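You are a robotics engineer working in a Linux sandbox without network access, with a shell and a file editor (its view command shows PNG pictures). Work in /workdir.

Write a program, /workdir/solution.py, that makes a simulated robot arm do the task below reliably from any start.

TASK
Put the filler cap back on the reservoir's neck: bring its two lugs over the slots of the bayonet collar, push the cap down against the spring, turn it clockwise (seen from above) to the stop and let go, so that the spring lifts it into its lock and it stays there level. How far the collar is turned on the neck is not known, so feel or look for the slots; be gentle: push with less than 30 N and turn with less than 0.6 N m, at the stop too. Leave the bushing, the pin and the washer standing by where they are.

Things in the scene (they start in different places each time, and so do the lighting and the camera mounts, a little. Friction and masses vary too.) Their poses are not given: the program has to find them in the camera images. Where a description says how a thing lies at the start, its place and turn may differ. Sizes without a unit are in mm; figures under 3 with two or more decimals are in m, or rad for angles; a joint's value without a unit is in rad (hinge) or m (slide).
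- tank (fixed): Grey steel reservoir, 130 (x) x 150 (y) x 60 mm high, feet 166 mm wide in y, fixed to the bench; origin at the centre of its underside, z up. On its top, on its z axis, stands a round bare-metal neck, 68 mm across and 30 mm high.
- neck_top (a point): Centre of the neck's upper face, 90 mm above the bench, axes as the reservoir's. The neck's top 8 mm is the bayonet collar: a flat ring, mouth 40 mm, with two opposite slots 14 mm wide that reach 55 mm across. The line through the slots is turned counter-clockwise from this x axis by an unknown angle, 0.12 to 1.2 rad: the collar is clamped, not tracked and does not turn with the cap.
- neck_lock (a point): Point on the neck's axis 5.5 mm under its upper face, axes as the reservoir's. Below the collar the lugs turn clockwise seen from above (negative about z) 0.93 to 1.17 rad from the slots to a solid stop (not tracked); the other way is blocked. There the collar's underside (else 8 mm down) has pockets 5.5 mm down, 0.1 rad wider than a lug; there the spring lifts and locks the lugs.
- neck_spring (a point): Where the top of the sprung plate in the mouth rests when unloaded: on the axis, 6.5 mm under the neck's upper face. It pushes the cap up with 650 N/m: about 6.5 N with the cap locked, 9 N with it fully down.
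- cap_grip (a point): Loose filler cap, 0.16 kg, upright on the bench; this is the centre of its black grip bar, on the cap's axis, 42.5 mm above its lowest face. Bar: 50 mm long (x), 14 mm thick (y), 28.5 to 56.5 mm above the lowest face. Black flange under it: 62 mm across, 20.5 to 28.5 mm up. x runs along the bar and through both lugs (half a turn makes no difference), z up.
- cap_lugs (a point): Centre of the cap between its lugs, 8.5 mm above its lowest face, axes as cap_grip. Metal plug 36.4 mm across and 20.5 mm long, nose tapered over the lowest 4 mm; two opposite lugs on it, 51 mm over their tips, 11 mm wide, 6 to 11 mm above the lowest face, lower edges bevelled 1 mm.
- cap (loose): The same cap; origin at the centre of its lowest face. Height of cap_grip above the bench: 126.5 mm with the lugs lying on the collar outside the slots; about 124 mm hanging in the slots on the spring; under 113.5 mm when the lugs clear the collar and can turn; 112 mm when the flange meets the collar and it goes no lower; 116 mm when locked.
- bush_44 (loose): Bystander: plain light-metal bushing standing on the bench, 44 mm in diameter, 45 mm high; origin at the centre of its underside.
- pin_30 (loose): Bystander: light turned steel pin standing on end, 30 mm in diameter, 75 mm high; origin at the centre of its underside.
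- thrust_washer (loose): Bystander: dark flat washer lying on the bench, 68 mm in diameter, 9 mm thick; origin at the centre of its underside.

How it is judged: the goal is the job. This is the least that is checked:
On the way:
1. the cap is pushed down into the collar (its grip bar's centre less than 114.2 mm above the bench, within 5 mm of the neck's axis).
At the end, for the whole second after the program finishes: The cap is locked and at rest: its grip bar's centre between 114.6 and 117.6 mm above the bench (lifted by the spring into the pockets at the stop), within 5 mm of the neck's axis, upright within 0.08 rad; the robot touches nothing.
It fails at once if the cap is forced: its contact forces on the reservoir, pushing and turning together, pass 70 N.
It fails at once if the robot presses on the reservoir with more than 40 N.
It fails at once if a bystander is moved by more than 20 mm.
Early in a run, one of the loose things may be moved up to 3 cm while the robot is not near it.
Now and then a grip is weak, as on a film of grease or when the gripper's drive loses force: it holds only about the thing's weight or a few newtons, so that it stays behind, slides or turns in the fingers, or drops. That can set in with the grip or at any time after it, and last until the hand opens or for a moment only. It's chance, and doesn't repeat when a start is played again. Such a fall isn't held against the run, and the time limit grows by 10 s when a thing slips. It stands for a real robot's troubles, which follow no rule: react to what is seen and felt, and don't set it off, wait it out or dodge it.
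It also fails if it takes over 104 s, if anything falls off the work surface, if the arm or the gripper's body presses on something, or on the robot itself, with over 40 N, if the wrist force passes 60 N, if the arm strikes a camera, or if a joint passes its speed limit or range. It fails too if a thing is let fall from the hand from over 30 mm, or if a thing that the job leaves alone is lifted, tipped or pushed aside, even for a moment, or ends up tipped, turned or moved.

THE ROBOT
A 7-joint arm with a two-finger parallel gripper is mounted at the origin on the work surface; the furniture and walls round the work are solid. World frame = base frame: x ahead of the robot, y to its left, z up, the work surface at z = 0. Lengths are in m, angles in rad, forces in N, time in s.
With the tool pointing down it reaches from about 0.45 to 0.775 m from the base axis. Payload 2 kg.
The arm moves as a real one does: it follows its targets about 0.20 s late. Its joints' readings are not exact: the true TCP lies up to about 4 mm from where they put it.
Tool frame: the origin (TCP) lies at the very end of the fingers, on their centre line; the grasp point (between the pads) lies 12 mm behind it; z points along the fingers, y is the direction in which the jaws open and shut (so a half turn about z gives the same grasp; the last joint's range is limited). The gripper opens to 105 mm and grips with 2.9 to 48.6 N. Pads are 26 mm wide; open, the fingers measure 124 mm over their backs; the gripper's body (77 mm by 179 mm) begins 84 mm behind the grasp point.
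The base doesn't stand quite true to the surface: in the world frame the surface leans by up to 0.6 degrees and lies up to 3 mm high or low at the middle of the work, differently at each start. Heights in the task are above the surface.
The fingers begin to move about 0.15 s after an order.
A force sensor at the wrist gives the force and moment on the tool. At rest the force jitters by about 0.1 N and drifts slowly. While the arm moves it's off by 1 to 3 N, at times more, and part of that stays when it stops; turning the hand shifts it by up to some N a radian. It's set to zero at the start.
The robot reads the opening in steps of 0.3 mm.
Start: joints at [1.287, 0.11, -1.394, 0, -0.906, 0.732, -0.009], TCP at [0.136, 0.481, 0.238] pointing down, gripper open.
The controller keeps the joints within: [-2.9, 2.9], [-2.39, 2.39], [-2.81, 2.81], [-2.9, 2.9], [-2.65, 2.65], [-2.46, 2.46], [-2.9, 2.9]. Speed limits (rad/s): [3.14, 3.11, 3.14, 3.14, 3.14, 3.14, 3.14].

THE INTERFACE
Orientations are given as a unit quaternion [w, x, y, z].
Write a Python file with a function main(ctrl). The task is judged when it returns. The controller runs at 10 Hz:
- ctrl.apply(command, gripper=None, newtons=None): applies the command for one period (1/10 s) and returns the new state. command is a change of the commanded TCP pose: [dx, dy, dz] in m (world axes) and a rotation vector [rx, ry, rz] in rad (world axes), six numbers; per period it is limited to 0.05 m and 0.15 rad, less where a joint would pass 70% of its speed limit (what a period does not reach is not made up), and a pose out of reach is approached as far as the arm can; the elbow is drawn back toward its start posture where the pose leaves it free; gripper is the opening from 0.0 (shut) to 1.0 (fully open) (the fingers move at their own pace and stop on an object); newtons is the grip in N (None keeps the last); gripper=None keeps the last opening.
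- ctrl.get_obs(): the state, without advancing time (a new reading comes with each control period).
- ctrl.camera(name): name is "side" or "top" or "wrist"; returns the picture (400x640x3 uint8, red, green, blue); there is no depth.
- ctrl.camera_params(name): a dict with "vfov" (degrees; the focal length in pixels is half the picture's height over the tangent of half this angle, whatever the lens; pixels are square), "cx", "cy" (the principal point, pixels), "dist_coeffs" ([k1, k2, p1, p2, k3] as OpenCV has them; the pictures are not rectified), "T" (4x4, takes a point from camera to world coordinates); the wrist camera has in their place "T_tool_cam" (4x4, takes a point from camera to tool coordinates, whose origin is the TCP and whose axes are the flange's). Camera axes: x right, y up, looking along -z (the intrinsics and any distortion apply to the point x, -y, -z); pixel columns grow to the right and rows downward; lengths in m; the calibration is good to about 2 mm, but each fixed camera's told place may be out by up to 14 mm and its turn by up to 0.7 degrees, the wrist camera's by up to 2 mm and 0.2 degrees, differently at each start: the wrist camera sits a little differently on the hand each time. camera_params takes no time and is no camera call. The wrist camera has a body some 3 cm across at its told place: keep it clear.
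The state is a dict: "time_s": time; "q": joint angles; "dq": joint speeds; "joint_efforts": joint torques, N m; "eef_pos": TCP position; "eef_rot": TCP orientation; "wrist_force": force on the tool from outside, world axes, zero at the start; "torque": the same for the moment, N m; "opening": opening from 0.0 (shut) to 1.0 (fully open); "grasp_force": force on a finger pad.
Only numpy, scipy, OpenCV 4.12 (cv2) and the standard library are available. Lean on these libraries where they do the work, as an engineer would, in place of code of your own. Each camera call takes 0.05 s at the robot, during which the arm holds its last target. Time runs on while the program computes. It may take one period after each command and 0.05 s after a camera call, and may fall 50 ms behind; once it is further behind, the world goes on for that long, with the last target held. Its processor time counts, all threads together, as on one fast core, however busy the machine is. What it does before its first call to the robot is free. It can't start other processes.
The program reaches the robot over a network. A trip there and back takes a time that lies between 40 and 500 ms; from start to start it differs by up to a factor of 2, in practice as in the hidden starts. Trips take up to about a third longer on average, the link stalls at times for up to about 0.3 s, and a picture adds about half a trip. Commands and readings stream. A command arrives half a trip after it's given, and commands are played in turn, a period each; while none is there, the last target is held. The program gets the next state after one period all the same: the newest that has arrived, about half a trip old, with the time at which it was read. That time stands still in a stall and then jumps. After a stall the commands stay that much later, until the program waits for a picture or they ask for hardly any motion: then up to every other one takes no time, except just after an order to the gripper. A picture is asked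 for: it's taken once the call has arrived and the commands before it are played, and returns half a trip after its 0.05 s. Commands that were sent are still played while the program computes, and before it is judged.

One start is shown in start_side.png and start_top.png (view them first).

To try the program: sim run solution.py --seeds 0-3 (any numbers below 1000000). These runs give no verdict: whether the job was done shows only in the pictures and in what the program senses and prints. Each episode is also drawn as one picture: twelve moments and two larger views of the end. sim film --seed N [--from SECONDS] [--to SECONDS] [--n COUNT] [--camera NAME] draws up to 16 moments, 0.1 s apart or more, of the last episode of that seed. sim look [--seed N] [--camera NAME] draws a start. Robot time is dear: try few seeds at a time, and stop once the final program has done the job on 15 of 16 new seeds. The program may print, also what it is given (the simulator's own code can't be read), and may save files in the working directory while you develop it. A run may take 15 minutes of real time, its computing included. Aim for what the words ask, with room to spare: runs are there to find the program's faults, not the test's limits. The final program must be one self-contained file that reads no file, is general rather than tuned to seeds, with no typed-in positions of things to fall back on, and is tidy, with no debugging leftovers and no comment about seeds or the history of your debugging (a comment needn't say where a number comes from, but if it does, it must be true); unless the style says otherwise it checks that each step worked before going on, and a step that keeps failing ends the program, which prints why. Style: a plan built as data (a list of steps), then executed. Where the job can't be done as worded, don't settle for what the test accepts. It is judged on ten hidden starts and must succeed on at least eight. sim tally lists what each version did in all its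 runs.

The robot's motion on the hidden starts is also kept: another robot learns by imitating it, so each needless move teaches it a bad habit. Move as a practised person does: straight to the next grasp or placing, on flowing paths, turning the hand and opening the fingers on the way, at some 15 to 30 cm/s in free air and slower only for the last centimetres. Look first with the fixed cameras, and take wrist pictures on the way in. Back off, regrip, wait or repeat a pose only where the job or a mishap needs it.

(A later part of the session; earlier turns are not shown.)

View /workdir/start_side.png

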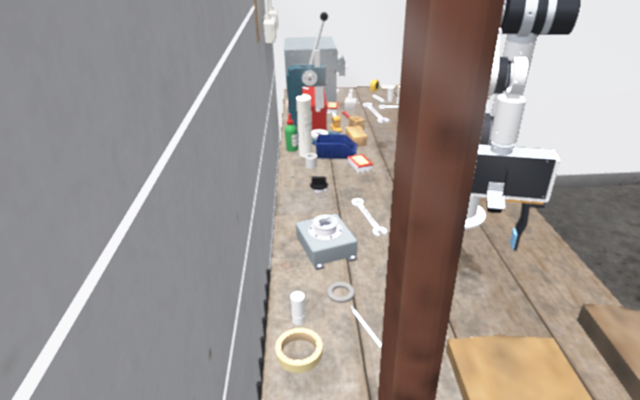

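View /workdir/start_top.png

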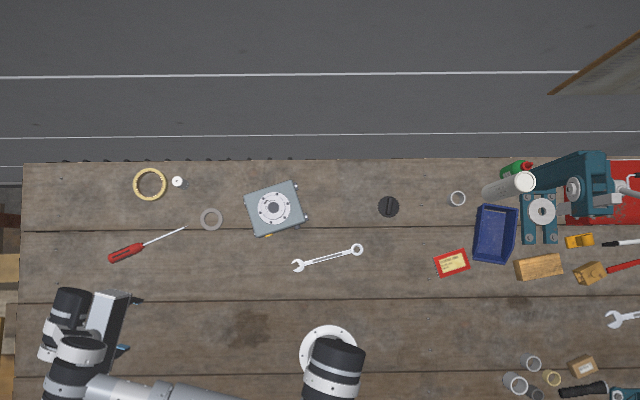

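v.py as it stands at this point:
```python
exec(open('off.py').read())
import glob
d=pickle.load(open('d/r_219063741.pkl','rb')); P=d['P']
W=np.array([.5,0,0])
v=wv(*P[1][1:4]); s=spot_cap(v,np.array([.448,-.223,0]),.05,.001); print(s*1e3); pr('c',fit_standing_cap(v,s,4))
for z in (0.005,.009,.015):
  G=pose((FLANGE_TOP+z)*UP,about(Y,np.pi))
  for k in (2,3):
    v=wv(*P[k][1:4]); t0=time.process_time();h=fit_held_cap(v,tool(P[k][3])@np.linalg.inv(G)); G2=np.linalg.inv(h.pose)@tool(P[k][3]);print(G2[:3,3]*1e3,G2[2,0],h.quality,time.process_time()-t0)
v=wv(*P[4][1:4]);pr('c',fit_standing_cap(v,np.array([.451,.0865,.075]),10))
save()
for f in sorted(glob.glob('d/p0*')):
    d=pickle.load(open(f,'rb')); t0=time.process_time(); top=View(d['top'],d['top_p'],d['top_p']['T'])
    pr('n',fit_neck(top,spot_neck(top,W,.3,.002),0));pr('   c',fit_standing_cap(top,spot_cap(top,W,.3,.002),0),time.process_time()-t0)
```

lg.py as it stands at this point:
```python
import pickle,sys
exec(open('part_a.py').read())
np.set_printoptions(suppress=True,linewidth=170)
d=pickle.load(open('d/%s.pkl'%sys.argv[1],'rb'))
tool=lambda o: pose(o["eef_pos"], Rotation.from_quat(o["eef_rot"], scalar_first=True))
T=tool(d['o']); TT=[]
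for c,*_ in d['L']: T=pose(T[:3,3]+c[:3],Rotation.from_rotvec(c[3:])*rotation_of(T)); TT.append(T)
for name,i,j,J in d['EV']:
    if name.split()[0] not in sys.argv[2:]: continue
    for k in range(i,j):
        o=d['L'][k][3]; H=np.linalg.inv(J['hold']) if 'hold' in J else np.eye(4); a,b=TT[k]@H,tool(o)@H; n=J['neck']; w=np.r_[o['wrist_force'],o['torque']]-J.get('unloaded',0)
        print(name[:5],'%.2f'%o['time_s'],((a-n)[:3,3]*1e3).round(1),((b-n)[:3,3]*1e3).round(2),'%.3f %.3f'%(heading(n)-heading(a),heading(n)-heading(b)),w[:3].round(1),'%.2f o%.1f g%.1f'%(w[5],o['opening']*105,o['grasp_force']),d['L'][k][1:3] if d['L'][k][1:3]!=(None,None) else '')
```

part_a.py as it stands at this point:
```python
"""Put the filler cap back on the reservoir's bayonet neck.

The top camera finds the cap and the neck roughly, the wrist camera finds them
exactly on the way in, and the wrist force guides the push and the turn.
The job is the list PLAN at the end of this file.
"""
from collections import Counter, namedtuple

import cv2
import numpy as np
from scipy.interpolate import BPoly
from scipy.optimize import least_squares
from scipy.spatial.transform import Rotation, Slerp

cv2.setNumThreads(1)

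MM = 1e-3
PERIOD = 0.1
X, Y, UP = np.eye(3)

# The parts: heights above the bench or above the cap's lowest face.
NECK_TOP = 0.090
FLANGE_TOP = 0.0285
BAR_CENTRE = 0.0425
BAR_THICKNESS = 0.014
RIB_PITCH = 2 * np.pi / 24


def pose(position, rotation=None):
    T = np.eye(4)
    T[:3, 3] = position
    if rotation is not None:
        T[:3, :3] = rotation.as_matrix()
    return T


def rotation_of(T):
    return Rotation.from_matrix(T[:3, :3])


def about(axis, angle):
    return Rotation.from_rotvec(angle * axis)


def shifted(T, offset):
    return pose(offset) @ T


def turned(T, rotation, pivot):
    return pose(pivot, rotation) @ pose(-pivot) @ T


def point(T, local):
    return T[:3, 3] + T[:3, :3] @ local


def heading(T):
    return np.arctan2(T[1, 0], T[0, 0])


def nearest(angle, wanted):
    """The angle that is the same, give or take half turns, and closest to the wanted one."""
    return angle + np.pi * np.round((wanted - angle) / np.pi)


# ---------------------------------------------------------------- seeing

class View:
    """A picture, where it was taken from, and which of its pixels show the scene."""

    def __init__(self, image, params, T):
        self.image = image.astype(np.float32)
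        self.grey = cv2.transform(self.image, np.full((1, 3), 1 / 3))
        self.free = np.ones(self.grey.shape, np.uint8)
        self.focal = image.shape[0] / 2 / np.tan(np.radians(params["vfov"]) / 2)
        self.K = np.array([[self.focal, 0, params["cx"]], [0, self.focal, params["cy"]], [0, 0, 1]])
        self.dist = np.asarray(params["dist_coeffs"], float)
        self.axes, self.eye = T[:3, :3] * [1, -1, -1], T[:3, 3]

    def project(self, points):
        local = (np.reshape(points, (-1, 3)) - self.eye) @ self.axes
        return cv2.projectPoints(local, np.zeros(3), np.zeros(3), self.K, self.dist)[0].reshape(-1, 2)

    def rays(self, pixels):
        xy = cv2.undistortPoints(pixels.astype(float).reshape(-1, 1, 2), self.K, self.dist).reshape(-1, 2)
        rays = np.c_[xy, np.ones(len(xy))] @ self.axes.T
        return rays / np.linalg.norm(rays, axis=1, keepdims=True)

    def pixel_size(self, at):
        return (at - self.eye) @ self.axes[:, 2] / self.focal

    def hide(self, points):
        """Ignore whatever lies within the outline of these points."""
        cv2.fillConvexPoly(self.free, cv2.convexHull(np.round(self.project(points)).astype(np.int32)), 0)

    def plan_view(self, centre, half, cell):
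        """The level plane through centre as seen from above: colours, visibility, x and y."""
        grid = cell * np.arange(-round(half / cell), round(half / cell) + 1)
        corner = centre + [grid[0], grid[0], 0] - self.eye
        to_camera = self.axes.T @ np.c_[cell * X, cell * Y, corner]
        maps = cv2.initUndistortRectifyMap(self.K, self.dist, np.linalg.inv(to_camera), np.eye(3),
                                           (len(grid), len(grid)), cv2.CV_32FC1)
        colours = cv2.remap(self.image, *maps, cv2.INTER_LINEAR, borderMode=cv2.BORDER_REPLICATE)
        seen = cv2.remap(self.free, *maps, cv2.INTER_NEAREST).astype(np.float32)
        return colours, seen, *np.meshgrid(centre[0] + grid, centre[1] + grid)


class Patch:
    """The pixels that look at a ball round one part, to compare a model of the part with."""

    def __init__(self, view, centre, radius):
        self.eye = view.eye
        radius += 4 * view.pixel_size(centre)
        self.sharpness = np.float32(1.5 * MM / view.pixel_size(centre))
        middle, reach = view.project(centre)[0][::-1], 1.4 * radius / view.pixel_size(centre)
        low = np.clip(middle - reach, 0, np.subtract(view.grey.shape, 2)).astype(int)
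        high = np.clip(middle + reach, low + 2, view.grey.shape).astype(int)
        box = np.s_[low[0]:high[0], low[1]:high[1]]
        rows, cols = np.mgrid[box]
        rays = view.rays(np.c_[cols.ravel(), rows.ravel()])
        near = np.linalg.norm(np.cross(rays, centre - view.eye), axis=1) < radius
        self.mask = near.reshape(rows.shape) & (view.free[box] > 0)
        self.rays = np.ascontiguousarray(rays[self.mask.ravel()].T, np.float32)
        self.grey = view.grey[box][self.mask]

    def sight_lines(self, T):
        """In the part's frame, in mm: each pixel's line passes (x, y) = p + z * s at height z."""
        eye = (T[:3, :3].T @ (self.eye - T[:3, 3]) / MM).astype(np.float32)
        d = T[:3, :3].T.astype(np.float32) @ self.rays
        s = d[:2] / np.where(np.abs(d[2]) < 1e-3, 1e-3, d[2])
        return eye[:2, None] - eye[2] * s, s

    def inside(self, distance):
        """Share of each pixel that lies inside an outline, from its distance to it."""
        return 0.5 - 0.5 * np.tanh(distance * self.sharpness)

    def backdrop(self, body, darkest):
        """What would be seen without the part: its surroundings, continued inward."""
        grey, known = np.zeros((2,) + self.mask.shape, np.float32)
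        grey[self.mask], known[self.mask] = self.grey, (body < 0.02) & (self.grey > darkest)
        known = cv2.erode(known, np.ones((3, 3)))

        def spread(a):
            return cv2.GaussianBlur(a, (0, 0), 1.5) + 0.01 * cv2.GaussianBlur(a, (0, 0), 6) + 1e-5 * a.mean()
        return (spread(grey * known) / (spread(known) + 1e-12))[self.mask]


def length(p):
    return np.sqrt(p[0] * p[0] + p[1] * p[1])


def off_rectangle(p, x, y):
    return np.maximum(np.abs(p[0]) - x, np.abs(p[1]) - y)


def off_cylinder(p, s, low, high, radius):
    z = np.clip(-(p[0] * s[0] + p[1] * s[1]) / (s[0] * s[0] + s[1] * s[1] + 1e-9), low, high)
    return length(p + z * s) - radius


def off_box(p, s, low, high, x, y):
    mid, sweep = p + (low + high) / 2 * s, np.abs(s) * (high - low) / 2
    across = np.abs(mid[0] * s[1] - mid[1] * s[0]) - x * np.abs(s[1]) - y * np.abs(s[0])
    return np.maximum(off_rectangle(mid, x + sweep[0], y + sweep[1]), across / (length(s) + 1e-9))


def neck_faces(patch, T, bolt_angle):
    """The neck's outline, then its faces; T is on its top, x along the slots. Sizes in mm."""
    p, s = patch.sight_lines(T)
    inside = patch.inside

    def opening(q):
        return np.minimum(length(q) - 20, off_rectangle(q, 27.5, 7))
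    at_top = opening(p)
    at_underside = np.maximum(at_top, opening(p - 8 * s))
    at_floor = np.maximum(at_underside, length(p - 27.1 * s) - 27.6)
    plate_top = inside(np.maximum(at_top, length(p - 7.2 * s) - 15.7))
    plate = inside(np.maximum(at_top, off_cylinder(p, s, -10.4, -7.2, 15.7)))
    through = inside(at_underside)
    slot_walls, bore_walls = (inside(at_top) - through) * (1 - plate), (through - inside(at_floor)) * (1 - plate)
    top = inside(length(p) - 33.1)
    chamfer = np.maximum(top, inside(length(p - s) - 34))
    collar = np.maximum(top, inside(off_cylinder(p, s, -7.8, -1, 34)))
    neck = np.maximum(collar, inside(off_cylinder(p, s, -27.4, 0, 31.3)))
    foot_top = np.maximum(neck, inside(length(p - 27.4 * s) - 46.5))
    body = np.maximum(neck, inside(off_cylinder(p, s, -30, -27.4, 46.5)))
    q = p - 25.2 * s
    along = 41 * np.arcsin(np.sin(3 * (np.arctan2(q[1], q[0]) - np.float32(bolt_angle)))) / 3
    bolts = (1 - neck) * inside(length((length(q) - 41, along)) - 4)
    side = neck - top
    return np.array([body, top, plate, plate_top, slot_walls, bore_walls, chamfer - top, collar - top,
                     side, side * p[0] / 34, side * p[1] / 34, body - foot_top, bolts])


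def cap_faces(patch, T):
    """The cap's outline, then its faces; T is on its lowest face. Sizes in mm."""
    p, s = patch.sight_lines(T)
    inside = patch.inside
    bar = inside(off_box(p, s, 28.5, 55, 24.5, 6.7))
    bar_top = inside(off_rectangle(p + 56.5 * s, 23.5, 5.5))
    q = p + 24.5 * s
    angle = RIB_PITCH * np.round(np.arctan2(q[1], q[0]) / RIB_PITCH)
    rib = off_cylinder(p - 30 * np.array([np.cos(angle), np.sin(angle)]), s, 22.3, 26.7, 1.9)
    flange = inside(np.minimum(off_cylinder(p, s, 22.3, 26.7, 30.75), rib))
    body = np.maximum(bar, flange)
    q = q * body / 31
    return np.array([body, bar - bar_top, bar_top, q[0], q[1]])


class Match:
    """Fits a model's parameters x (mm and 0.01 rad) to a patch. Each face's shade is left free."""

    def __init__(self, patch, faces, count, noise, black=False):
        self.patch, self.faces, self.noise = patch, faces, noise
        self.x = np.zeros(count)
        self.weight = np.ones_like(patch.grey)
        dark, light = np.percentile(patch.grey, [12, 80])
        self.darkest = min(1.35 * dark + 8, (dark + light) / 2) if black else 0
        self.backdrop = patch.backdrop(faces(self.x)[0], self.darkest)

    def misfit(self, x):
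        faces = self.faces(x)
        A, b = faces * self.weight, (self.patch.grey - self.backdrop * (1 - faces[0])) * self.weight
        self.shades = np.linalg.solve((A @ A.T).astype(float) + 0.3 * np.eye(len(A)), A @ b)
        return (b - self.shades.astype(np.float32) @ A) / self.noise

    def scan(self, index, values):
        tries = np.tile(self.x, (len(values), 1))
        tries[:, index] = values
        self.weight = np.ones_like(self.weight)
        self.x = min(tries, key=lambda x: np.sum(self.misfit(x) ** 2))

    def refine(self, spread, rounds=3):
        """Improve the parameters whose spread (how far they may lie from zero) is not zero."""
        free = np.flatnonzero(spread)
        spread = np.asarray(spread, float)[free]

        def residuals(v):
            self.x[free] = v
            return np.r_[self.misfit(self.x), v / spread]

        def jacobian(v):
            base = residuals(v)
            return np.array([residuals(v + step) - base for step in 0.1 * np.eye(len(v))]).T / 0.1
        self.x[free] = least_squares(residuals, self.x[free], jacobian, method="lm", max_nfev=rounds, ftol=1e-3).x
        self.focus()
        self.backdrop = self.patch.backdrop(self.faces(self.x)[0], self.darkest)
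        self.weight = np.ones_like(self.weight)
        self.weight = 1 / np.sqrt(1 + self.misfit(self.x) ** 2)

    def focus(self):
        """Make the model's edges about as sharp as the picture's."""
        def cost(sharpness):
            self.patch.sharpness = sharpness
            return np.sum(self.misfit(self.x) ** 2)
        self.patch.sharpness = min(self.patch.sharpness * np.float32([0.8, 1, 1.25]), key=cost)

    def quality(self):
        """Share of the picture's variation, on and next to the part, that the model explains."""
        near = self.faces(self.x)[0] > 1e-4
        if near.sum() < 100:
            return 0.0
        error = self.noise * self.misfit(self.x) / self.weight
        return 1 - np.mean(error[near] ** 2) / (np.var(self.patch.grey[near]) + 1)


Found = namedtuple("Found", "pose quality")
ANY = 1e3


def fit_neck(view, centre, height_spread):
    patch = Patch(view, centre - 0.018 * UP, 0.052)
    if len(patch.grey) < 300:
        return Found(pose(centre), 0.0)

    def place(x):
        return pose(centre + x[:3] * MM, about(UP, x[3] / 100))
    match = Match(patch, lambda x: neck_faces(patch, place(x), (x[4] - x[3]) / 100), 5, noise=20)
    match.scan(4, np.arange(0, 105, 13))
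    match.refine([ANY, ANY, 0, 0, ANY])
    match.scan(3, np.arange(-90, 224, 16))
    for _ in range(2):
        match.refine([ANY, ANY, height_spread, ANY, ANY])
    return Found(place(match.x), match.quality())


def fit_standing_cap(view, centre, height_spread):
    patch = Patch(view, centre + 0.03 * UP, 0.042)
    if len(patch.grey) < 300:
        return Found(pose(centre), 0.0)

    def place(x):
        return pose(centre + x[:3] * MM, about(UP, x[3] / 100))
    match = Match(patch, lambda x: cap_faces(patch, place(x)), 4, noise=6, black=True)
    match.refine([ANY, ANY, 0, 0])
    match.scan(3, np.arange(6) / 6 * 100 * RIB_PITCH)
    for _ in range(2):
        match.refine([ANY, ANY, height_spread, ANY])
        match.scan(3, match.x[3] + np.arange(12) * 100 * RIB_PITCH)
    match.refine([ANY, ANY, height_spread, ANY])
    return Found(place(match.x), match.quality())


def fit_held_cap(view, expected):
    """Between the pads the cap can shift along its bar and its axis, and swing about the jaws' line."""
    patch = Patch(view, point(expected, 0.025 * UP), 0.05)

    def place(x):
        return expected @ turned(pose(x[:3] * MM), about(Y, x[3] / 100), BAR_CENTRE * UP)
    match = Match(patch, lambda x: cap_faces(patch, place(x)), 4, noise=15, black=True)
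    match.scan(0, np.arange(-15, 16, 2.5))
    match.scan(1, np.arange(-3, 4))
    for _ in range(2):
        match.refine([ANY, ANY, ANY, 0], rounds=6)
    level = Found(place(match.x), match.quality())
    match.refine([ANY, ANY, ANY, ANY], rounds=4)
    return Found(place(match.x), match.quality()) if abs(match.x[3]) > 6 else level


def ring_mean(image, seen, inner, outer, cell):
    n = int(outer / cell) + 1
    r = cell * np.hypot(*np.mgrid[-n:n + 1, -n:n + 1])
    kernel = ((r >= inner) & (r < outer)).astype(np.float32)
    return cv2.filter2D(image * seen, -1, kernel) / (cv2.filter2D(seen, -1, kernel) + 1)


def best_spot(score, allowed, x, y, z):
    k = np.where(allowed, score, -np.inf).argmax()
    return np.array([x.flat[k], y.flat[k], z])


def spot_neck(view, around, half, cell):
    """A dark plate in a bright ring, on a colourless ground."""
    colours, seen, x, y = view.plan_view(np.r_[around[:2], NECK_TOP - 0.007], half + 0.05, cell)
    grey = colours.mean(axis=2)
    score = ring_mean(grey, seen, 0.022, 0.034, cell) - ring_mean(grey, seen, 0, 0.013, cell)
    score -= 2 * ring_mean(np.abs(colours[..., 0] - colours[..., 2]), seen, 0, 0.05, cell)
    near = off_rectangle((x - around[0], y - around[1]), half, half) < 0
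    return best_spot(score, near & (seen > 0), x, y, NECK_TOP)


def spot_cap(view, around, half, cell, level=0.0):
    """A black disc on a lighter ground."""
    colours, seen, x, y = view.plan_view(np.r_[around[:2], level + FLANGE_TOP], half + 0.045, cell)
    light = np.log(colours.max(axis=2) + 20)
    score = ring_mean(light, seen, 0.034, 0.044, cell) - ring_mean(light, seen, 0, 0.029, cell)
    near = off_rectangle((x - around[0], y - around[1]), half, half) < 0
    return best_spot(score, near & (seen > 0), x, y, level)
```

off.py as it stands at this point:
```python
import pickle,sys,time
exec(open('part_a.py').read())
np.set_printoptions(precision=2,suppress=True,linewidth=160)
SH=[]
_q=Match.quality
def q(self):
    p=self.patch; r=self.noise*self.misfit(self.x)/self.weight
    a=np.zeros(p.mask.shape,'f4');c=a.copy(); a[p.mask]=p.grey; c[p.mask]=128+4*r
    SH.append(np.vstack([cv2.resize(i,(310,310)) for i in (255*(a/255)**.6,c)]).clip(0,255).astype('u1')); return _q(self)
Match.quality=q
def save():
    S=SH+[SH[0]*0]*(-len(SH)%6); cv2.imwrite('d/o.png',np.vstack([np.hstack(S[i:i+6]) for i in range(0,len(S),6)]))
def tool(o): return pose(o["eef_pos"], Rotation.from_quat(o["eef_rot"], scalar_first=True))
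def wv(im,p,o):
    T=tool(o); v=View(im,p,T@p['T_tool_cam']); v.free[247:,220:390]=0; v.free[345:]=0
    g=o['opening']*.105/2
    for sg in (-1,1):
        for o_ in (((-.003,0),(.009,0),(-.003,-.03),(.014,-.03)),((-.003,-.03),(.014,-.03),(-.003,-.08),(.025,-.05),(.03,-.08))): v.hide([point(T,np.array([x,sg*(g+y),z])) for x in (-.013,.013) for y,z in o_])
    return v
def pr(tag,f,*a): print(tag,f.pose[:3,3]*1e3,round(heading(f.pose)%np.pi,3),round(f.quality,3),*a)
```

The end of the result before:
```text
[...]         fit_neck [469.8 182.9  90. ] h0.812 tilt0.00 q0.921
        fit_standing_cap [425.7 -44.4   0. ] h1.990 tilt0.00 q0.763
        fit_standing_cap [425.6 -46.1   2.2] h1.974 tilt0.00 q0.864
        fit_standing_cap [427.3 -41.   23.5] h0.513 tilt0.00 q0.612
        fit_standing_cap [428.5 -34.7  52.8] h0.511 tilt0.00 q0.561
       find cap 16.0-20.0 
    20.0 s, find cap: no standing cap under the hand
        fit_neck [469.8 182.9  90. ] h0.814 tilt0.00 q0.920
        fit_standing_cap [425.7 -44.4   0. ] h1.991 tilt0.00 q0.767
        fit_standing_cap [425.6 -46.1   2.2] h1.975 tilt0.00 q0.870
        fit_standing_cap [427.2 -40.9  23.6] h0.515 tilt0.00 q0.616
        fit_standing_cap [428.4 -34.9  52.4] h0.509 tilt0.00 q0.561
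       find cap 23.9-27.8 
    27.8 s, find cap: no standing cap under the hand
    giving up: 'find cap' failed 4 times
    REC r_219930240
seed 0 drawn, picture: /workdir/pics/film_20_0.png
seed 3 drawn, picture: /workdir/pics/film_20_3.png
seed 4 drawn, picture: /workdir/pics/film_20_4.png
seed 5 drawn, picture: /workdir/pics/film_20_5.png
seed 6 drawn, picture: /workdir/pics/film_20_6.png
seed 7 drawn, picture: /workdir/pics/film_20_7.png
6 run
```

```bash
cd /workdir; cat > v.py <<'E'
exec(open('off.py').read())
for r,c in (('r_219880972',(.508,-.145)),('r_219885364',(.497,-.097)),('r_219930240',(.426,-.046)),('r_219892834',(.439,-.081)),('r_219724141',(.482,-.097))):
    d=pickle.load(open('d/%s.pkl'%r,'rb')); P=d['P']
    v=wv(*P[1][1:4]); pr('c',fit_standing_cap(v,spot_cap(v,np.r_[c,0],.12,.0015),5))
d=pickle.load(open('d/r_219850424.pkl','rb')); P=d['P']
G=pose((FLANGE_TOP+.005)*UP,about(Y,np.pi))
v=wv(*P[2][1:4]); h=fit_held_cap(v,tool(P[2][3])@np.linalg.inv(G)); print(h.quality,(np.linalg.inv(h.pose)@tool(P[2][3]))[:3,3]*1e3)
save()
E
python v.py; python lg.py r_219894491 push turn | sed -n 28,48p
```

View /workdir/d/o.png

```text
c [ 507.76 -145.15    0.15] 0.482 0.812
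c [497.06 -96.82   1.72] 2.896 0.835
c [425.71 -45.74   2.14] 1.971 0.892
c [439.33 -81.22   4.07] 0.485 0.928
c [482.32 -97.24  -1.79] 2.551 0.922
0.6205156 [-0.41 -1.12 35.03]
push 12.27 [ -0.2   0.1 -20.3] [  0.26   0.13 -17.77] -0.000 -0.000 [-2.5  1.   7.7] 0.06 o13.7 g25.0 
push 12.37 [ -0.2   0.1 -20.8] [  0.25   0.14 -18.25] -0.000 -0.000 [-2.4  1.2  8. ] 0.04 o13.7 g25.0 
push 12.47 [ -0.3   0.1 -21.2] [  0.27   0.14 -18.73] -0.000 -0.000 [-2.7  1.3  8.6] 0.05 o13.7 g25.0 
push 12.57 [ -0.4   0.2 -21.7] [  0.26   0.16 -19.22] -0.000 -0.000 [-2.5  1.1  8.7] 0.03 o13.7 g25.0 
push 12.67 [ -0.4   0.2 -22.2] [  0.26   0.15 -19.56] -0.000 -0.000 [-4.  -0.4 13.5] 0.02 o13.7 g25.0 
push 12.77 [ -0.5   0.2 -22.6] [  0.26   0.16 -19.56] -0.000 -0.000 [-4.4 -0.5 13.7] 0.03 o13.7 g25.0 
turn 12.87 [ -0.5   0.2 -19.6] [  0.26   0.14 -19.62] -0.000 -0.000 [-6.3 -1.2 20.1] 0.02 o13.7 g25.0 (None, 12)
turn 12.97 [ -0.8   0.1 -19.3] [  0.33   0.16 -19.73] 0.020 -0.000 [-6.4 -1.2 20.8] 0.02 o14.0 g12.0 
turn 13.07 [ -1.    0.1 -19. ] [  0.34   0.16 -19.73] 0.060 -0.000 [-6.1 -0.9 20.4] 0.03 o14.0 g12.0 
turn 13.17 [ -1.2   0.1 -18.7] [  0.61   0.7  -19.96] 0.120 0.008 [ 1.4 -2.1  3.7] -0.06 o14.0 g13.7 
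turn 13.27 [ -1.1   0.1 -19.2] [  0.63   0.7  -19.9 ] 0.199 0.032 [ 0.3 -0.5  4.1] -0.02 o14.0 g13.5 
turn 13.37 [ -1.    0.1 -19.7] [  0.54   0.49 -19.92] 0.256 0.072 [ 1.  -2.1  4.1] 0.05 o14.0 g13.5 
turn 13.47 [ -1.    0.  -20.2] [  0.37   0.45 -20.02] 0.307 0.128 [ 0.9 -1.2  7.3] 0.39 o14.7 g15.2 
turn 13.57 [ -0.9   0.  -20.3] [  0.82   0.7  -19.94] 0.359 0.188 [ 2.  -0.9  5.1] 0.45 o16.1 g15.0 
push 18.67 [  0.3   0.5 -11.4] [ 0.79  0.61 -9.13] 0.032 0.054 [ 0.6 -3.1  2.6] 0.07 o14.0 g24.8 
push 18.77 [  0.4   0.5 -12.7] [ 0.8   0.6  -9.19] 0.032 0.054 [ 0.9 -4.   3.2] 0.07 o14.0 g24.8 
push 18.87 [  0.4   0.3 -14. ] [ 0.86  0.62 -9.61] 0.032 0.054 [ 0.7 -3.4  4.1] 0.09 o14.0 g24.8 
push 18.97 [  0.4   0.2 -14.9] [  0.89   0.59 -10.6 ] 0.032 0.054 [ 0.8 -4.2  4.8] 0.10 o14.0 g24.9 
push 19.07 [  0.4   0.1 -15.9] [  0.9    0.59 -11.8 ] 0.032 0.054 [ 0.5 -4.6  5.6] 0.09 o14.0 g24.9 
push 19.17 [  0.5  -0.  -16.9] [  0.88   0.59 -12.93] 0.032 0.054 [ 0.9 -4.4  6.6] 0.09 o14.0 g24.9 
push 19.27 [  0.5  -0.2 -17.7] [  0.89   0.55 -14.01] 0.032 0.054 [ 0.3 -4.2  7. ] 0.10 o14.0 g24.9
```

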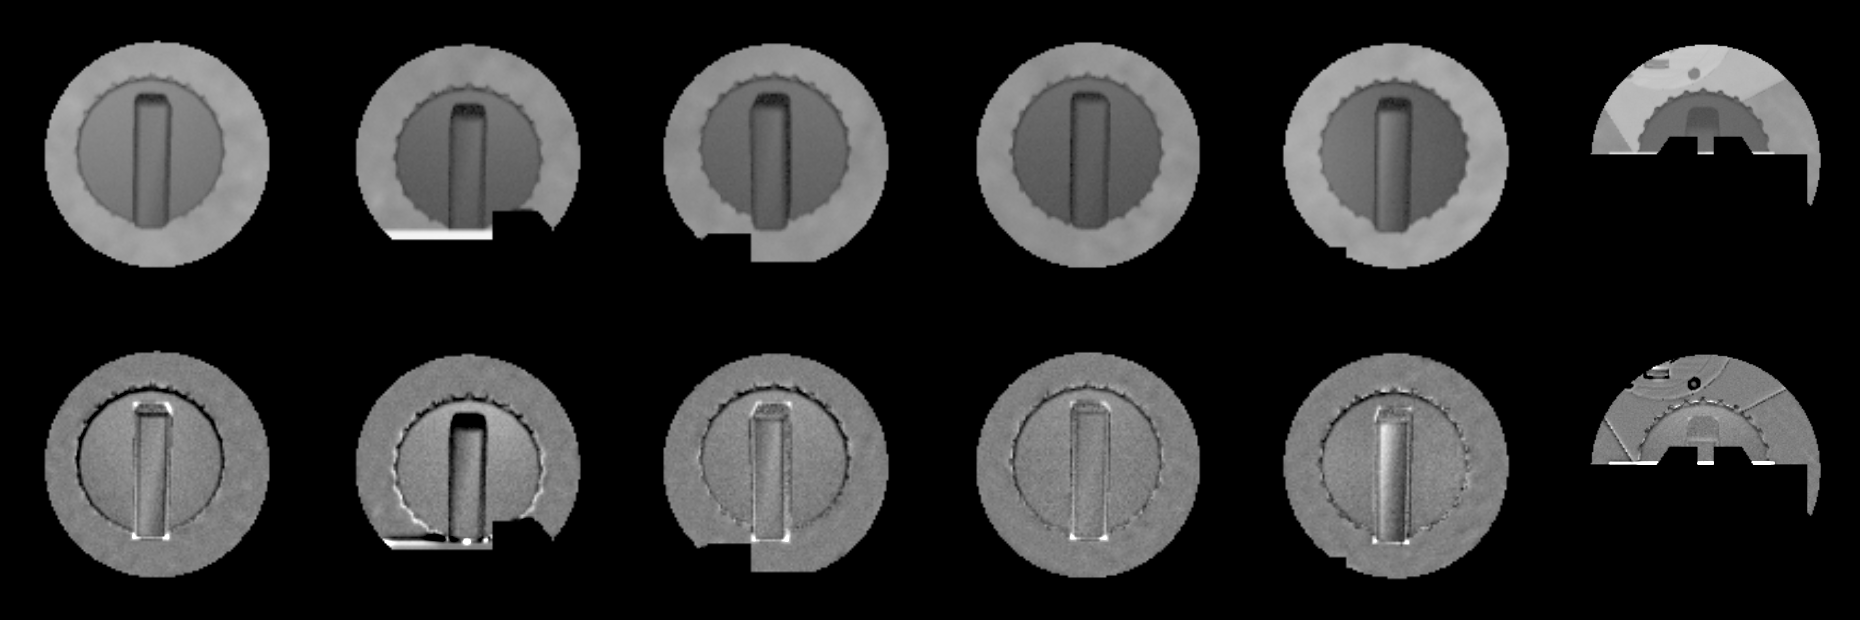

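```bash
cd /workdir; cat > v.py <<'E'
exec(open('off.py').read())
import glob
out=[]
for f in sorted(glob.glob('d/r_*')):
    d=pickle.load(open(f,'rb')); im=d['P'][1][1]; g=im.astype('f4').mean(2)
    col=np.median(g[:,290:330],axis=1); e=225+np.argmax(col[227:287]-col[223:283])
    row=np.median(g[e+8:e+20],axis=0); br=np.flatnonzero(row[180:440]>170)+180
    print(f,e,br.min(),br.max(),col[e+6])
    c=im[110:270,240:400].astype('f4'); gg=c.mean(2); ff=gg+1.0*np.maximum(c[...,0]-c[...,2],0)
    out.append(cv2.resize(np.vstack([c,np.dstack([gg]*3),np.dstack([ff]*3)])*1.3,None,fx=1.3,fy=1.3))
cv2.imwrite('d/o.png',np.hstack(out)[...,::-1].clip(0,255).astype('u1'))
E
python v.py
```

View /workdir/d/o.png

```text
d/r_219063741.pkl 254 236 360 225.0
d/r_219724141.pkl 256 182 366 214.5
d/r_219741591.pkl 254 236 360 223.66667
d/r_219850424.pkl 245 244 365 228.0
d/r_219880972.pkl 251 242 367 219.0
d/r_219885364.pkl 243 245 368 236.66667
d/r_219892834.pkl 252 196 370 233.5
d/r_219894491.pkl 256 245 370 224.66667
d/r_219930240.pkl 251 238 363 230.66667
```

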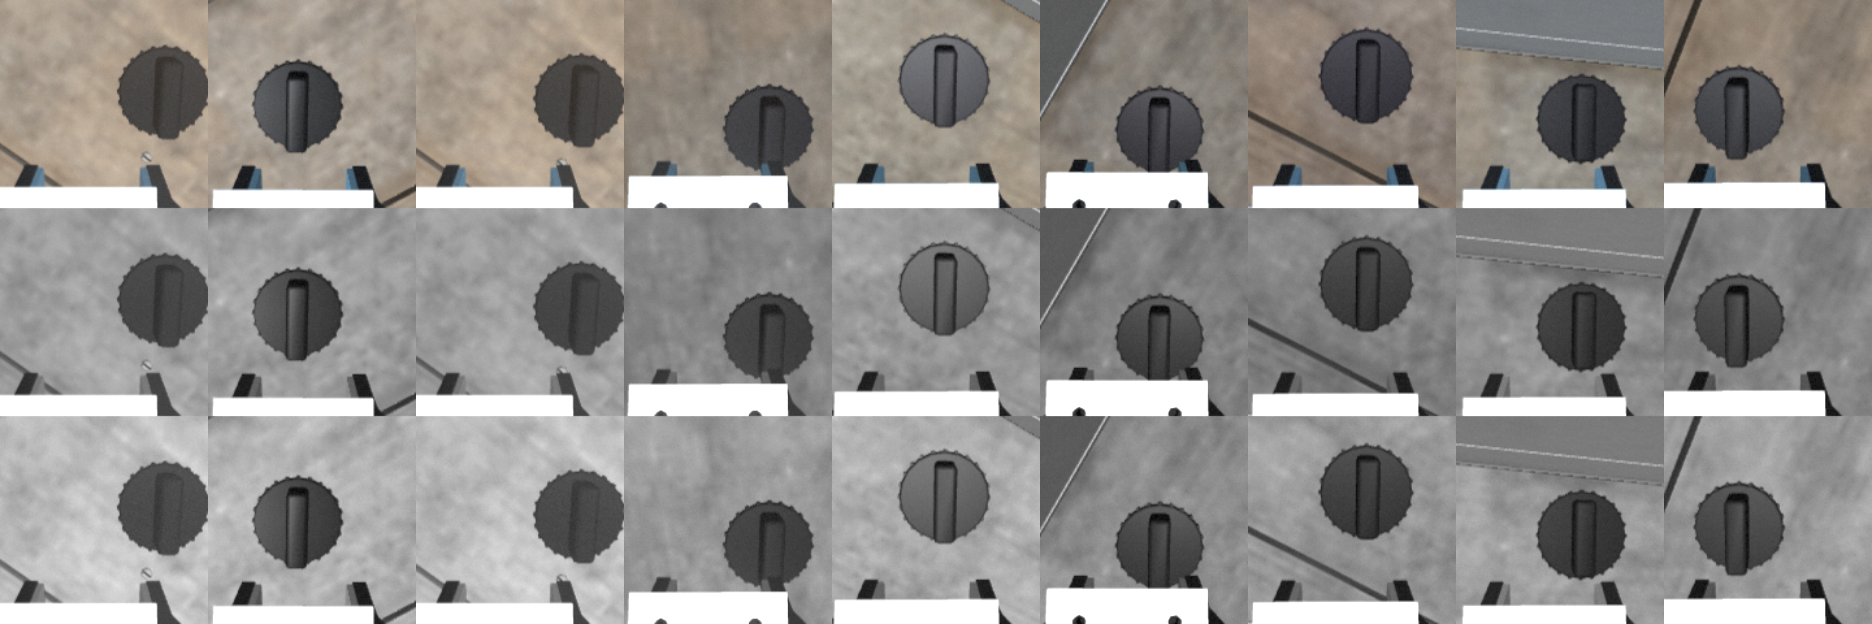

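```bash
cd /workdir; python - <<'E'
s=open('part_a.py').read()
s=s.replace('''        self.image = image.astype(np.float32)
        self.grey = cv2.transform(self.image, np.full((1, 3), 1 / 3))
''','''        self.image = image.astype(np.float32)
        self.grey = cv2.transform(self.image, np.full((1, 3), 1 / 3))
        # With brown made lighter, the black cap stands out from the wood even where it glares.
        self.warm = self.grey + np.maximum(self.image[..., 0] - self.image[..., 2], 0)
''')
s=s.replace("def __init__(self, view, centre, radius):","def __init__(self, view, picture, centre, radius):").replace("self.grey = view.grey[box][self.mask]","self.grey = picture[box][self.mask]")
s=s.replace("Patch(view, centre - 0.018","Patch(view, view.grey, centre - 0.018").replace("Patch(view, centre + 0.03","Patch(view, view.warm, centre + 0.03").replace("Patch(view, point(expected","Patch(view, view.warm, point(expected")
a=s.index("def off_box"); b=s.index("def neck_faces")
s=s[:a]+'''def off_bar(p, s, low, high, x, y, corner):
    """An upright prism on a rectangle with rounded corners."""
    mid, sweep = p + (low + high) / 2 * s, s * (high - low) / 2
    across = np.array([s[1], -s[0]]) / (length(s) + 1e-9)
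    distance = -np.inf
    for nx, ny in ((1, 0), (0, 1), (0.707, 0.707), (0.707, -0.707), across):
        reach = (x - corner) * abs(nx) + (y - corner) * abs(ny) + corner + np.abs(nx * sweep[0] + ny * sweep[1])
        distance = np.maximum(distance, np.abs(nx * mid[0] + ny * mid[1]) - reach)
    return distance


'''+s[b:]
a=s.index("    bar = inside(off_box("); b=s.index("class Match")
s=s[:a]+'''    bar = inside(off_bar(p, s, C[0], C[1], C[2], C[3], C[4]))
    bar_top = inside(off_rectangle(p + C[5] * s, C[6], C[7]))
    q = p + 24.5 * s
    angle = RIB_PITCH * np.round(np.arctan2(q[1], q[0]) / RIB_PITCH)
    rib = off_cylinder(p - C[8] * np.array([np.cos(angle), np.sin(angle)]), s, 24.5-C[9], 24.5+C[9], C[10])
    disc = off_cylinder(p, s, 24.5-C[11], 24.5+C[11], C[12])
    body = np.maximum(bar, inside(np.minimum(disc, rib)))
    rim = (inside(disc) - inside(length(p + 28.5 * s) - C[13])) * (1 - bar)
    q = q * body / 31
    return np.array([body, bar - bar_top + C[14] / 10 * rim, bar_top, q[0], q[1]])

C=[29,55,25,7,3,56,23.5,5.5,30,2.2,1.9,2.2,30.75,29.5,7]

'''+s[b:]
s=s.replace("light = np.log(colours.max(axis=2) + 20)","light = np.log(colours.max(axis=2) + np.abs(colours[..., 0] - colours[..., 2]) + 20)")
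open('part_a.py','w').write(s)
s=open('off.py').read()
s=s.replace("v.free[247:,220:390]=0","col=np.median(v.grey[:,290:330],axis=1); e=225+np.argmax(col[227:287]-col[223:283]);v.free[e-3:,220:390]=0")
open('off.py','w').write(s)
E
cat > v.py <<'E'
exec(open('off.py').read())
import glob
V=[]
for f in sorted(glob.glob('d/r_*')):
    d=pickle.load(open(f,'rb')); P=d['P']
    v=wv(*P[1][1:4]); c=fit_standing_cap(v,spot_cap(v,P[1][3]['eef_pos'],.12,.0015),5); pr(f,c); V.append((len(V),v,c.pose))
k=len(V)
for i,f in enumerate(sorted(glob.glob('d/p1_*'))):
    d=pickle.load(open(f,'rb')); P={p[0]:p for p in d['P']}
    for t in ('n2','c0','c1'):
        if (i,t)==(2,'n2'): continue
        v=wv(P[t][1],d['wp'],P[t][2]); s=spot_cap(v,np.r_[d['k'],0],.045,.001); c=fit_standing_cap(v,s,4); pr((i,t),c); V.append((len(V),v,c.pose))
save()
M=[]
for i,v,T in V:
    pa=Patch(v,v.warm,T[:3,3]+.03*UP,.042); M.append(Match(pa,lambda x,pa=pa,T=T:cap_faces(pa,pose(T[:3,3]+x[:3]*MM,about(UP,heading(T)+x[3]/100))),4,6,True))
n=len(C)
for it in range(4):
    for m in M: m.refine([ANY]*4)
    def f(X):
        C[:]=X.tolist()
        return np.concatenate([m.misfit(m.x) for m in M]+[3*(X-X0)])
    if it==0: X0=np.array(C)
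    X_=least_squares(f,np.array(C),lambda X:(lambda r:np.array([(f(X+.05*e)-r)/.05 for e in np.eye(len(X))]).T)(f(X)),max_nfev=5).x
    C[:]=X_.tolist(); print(X_, np.mean([m.x[2] for m in M]))
print([round(float(m.quality()),2) for m in M])
E
OMP_NUM_THREADS=1 python v.py
```

View /workdir/d/o.png

```text
d/r_219063741.pkl [ 479.1  -255.22   -0.91] 0.636 0.978
d/r_219724141.pkl [482.02 -96.97  -3.43] 2.552 0.961
d/r_219741591.pkl [ 479.   -255.37   -1.15] 0.635 0.979
d/r_219850424.pkl [493.19 -96.63   1.11] 1.422 0.974
d/r_219880972.pkl [ 507.48 -145.44   -2.44] 0.481 0.947
d/r_219885364.pkl [496.71 -96.18  -2.68] 2.107 0.934
d/r_219892834.pkl [439.15 -81.4    2.53] 0.484 0.96
d/r_219894491.pkl [ 531.39 -104.41    0.69] 0.076 0.976
d/r_219930240.pkl [425.79 -46.37  -0.36] 1.974 0.959
(0, 'n2') [ 530.14 -104.13    0.66] 0.073 0.966
(0, 'c0') [ 531.74 -106.23    1.41] 0.076 0.976
(0, 'c1') [ 532.3  -104.03    1.69] 0.074 0.974
(1, 'n2') [478.76 -97.58  -3.4 ] 2.551 0.978
(1, 'c0') [481.69 -99.68  -2.91] 2.553 0.979
(1, 'c1') [481.93 -97.02  -2.2 ] 2.553 0.956
(2, 'c0') [ 478.99 -255.37   -0.5 ] 0.634 0.979
(2, 'c1') [ 481.41 -253.08   -1.11] 0.635 0.977
[29.04 54.94 24.81  6.9   2.98 55.85 23.51  5.54 30.11  2.3   1.83  2.27 30.72 29.55  7.21] 0.03451841106944336
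[28.98 54.84 24.74  6.85  3.01 55.73 23.51  5.56 30.16  2.34  1.81  2.31 30.71 29.58  7.36] 0.06372155585453484
[28.91 54.75 24.71  6.83  3.04 55.64 23.52  5.57 30.18  2.35  1.8   2.32 30.7  29.6   7.46] 0.08102260012008348
[28.85 54.68 24.69  6.82  3.07 55.56 23.52  5.57 30.19  2.35  1.8   2.31 30.7  29.61  7.52] 0.09766347181315578
[0.98, 0.97, 0.99, 0.98, 0.96, 0.94, 0.97, 0.98, 0.97, 0.97, 0.98, 0.98, 0.98, 0.98, 0.96, 0.99, 0.98]
```

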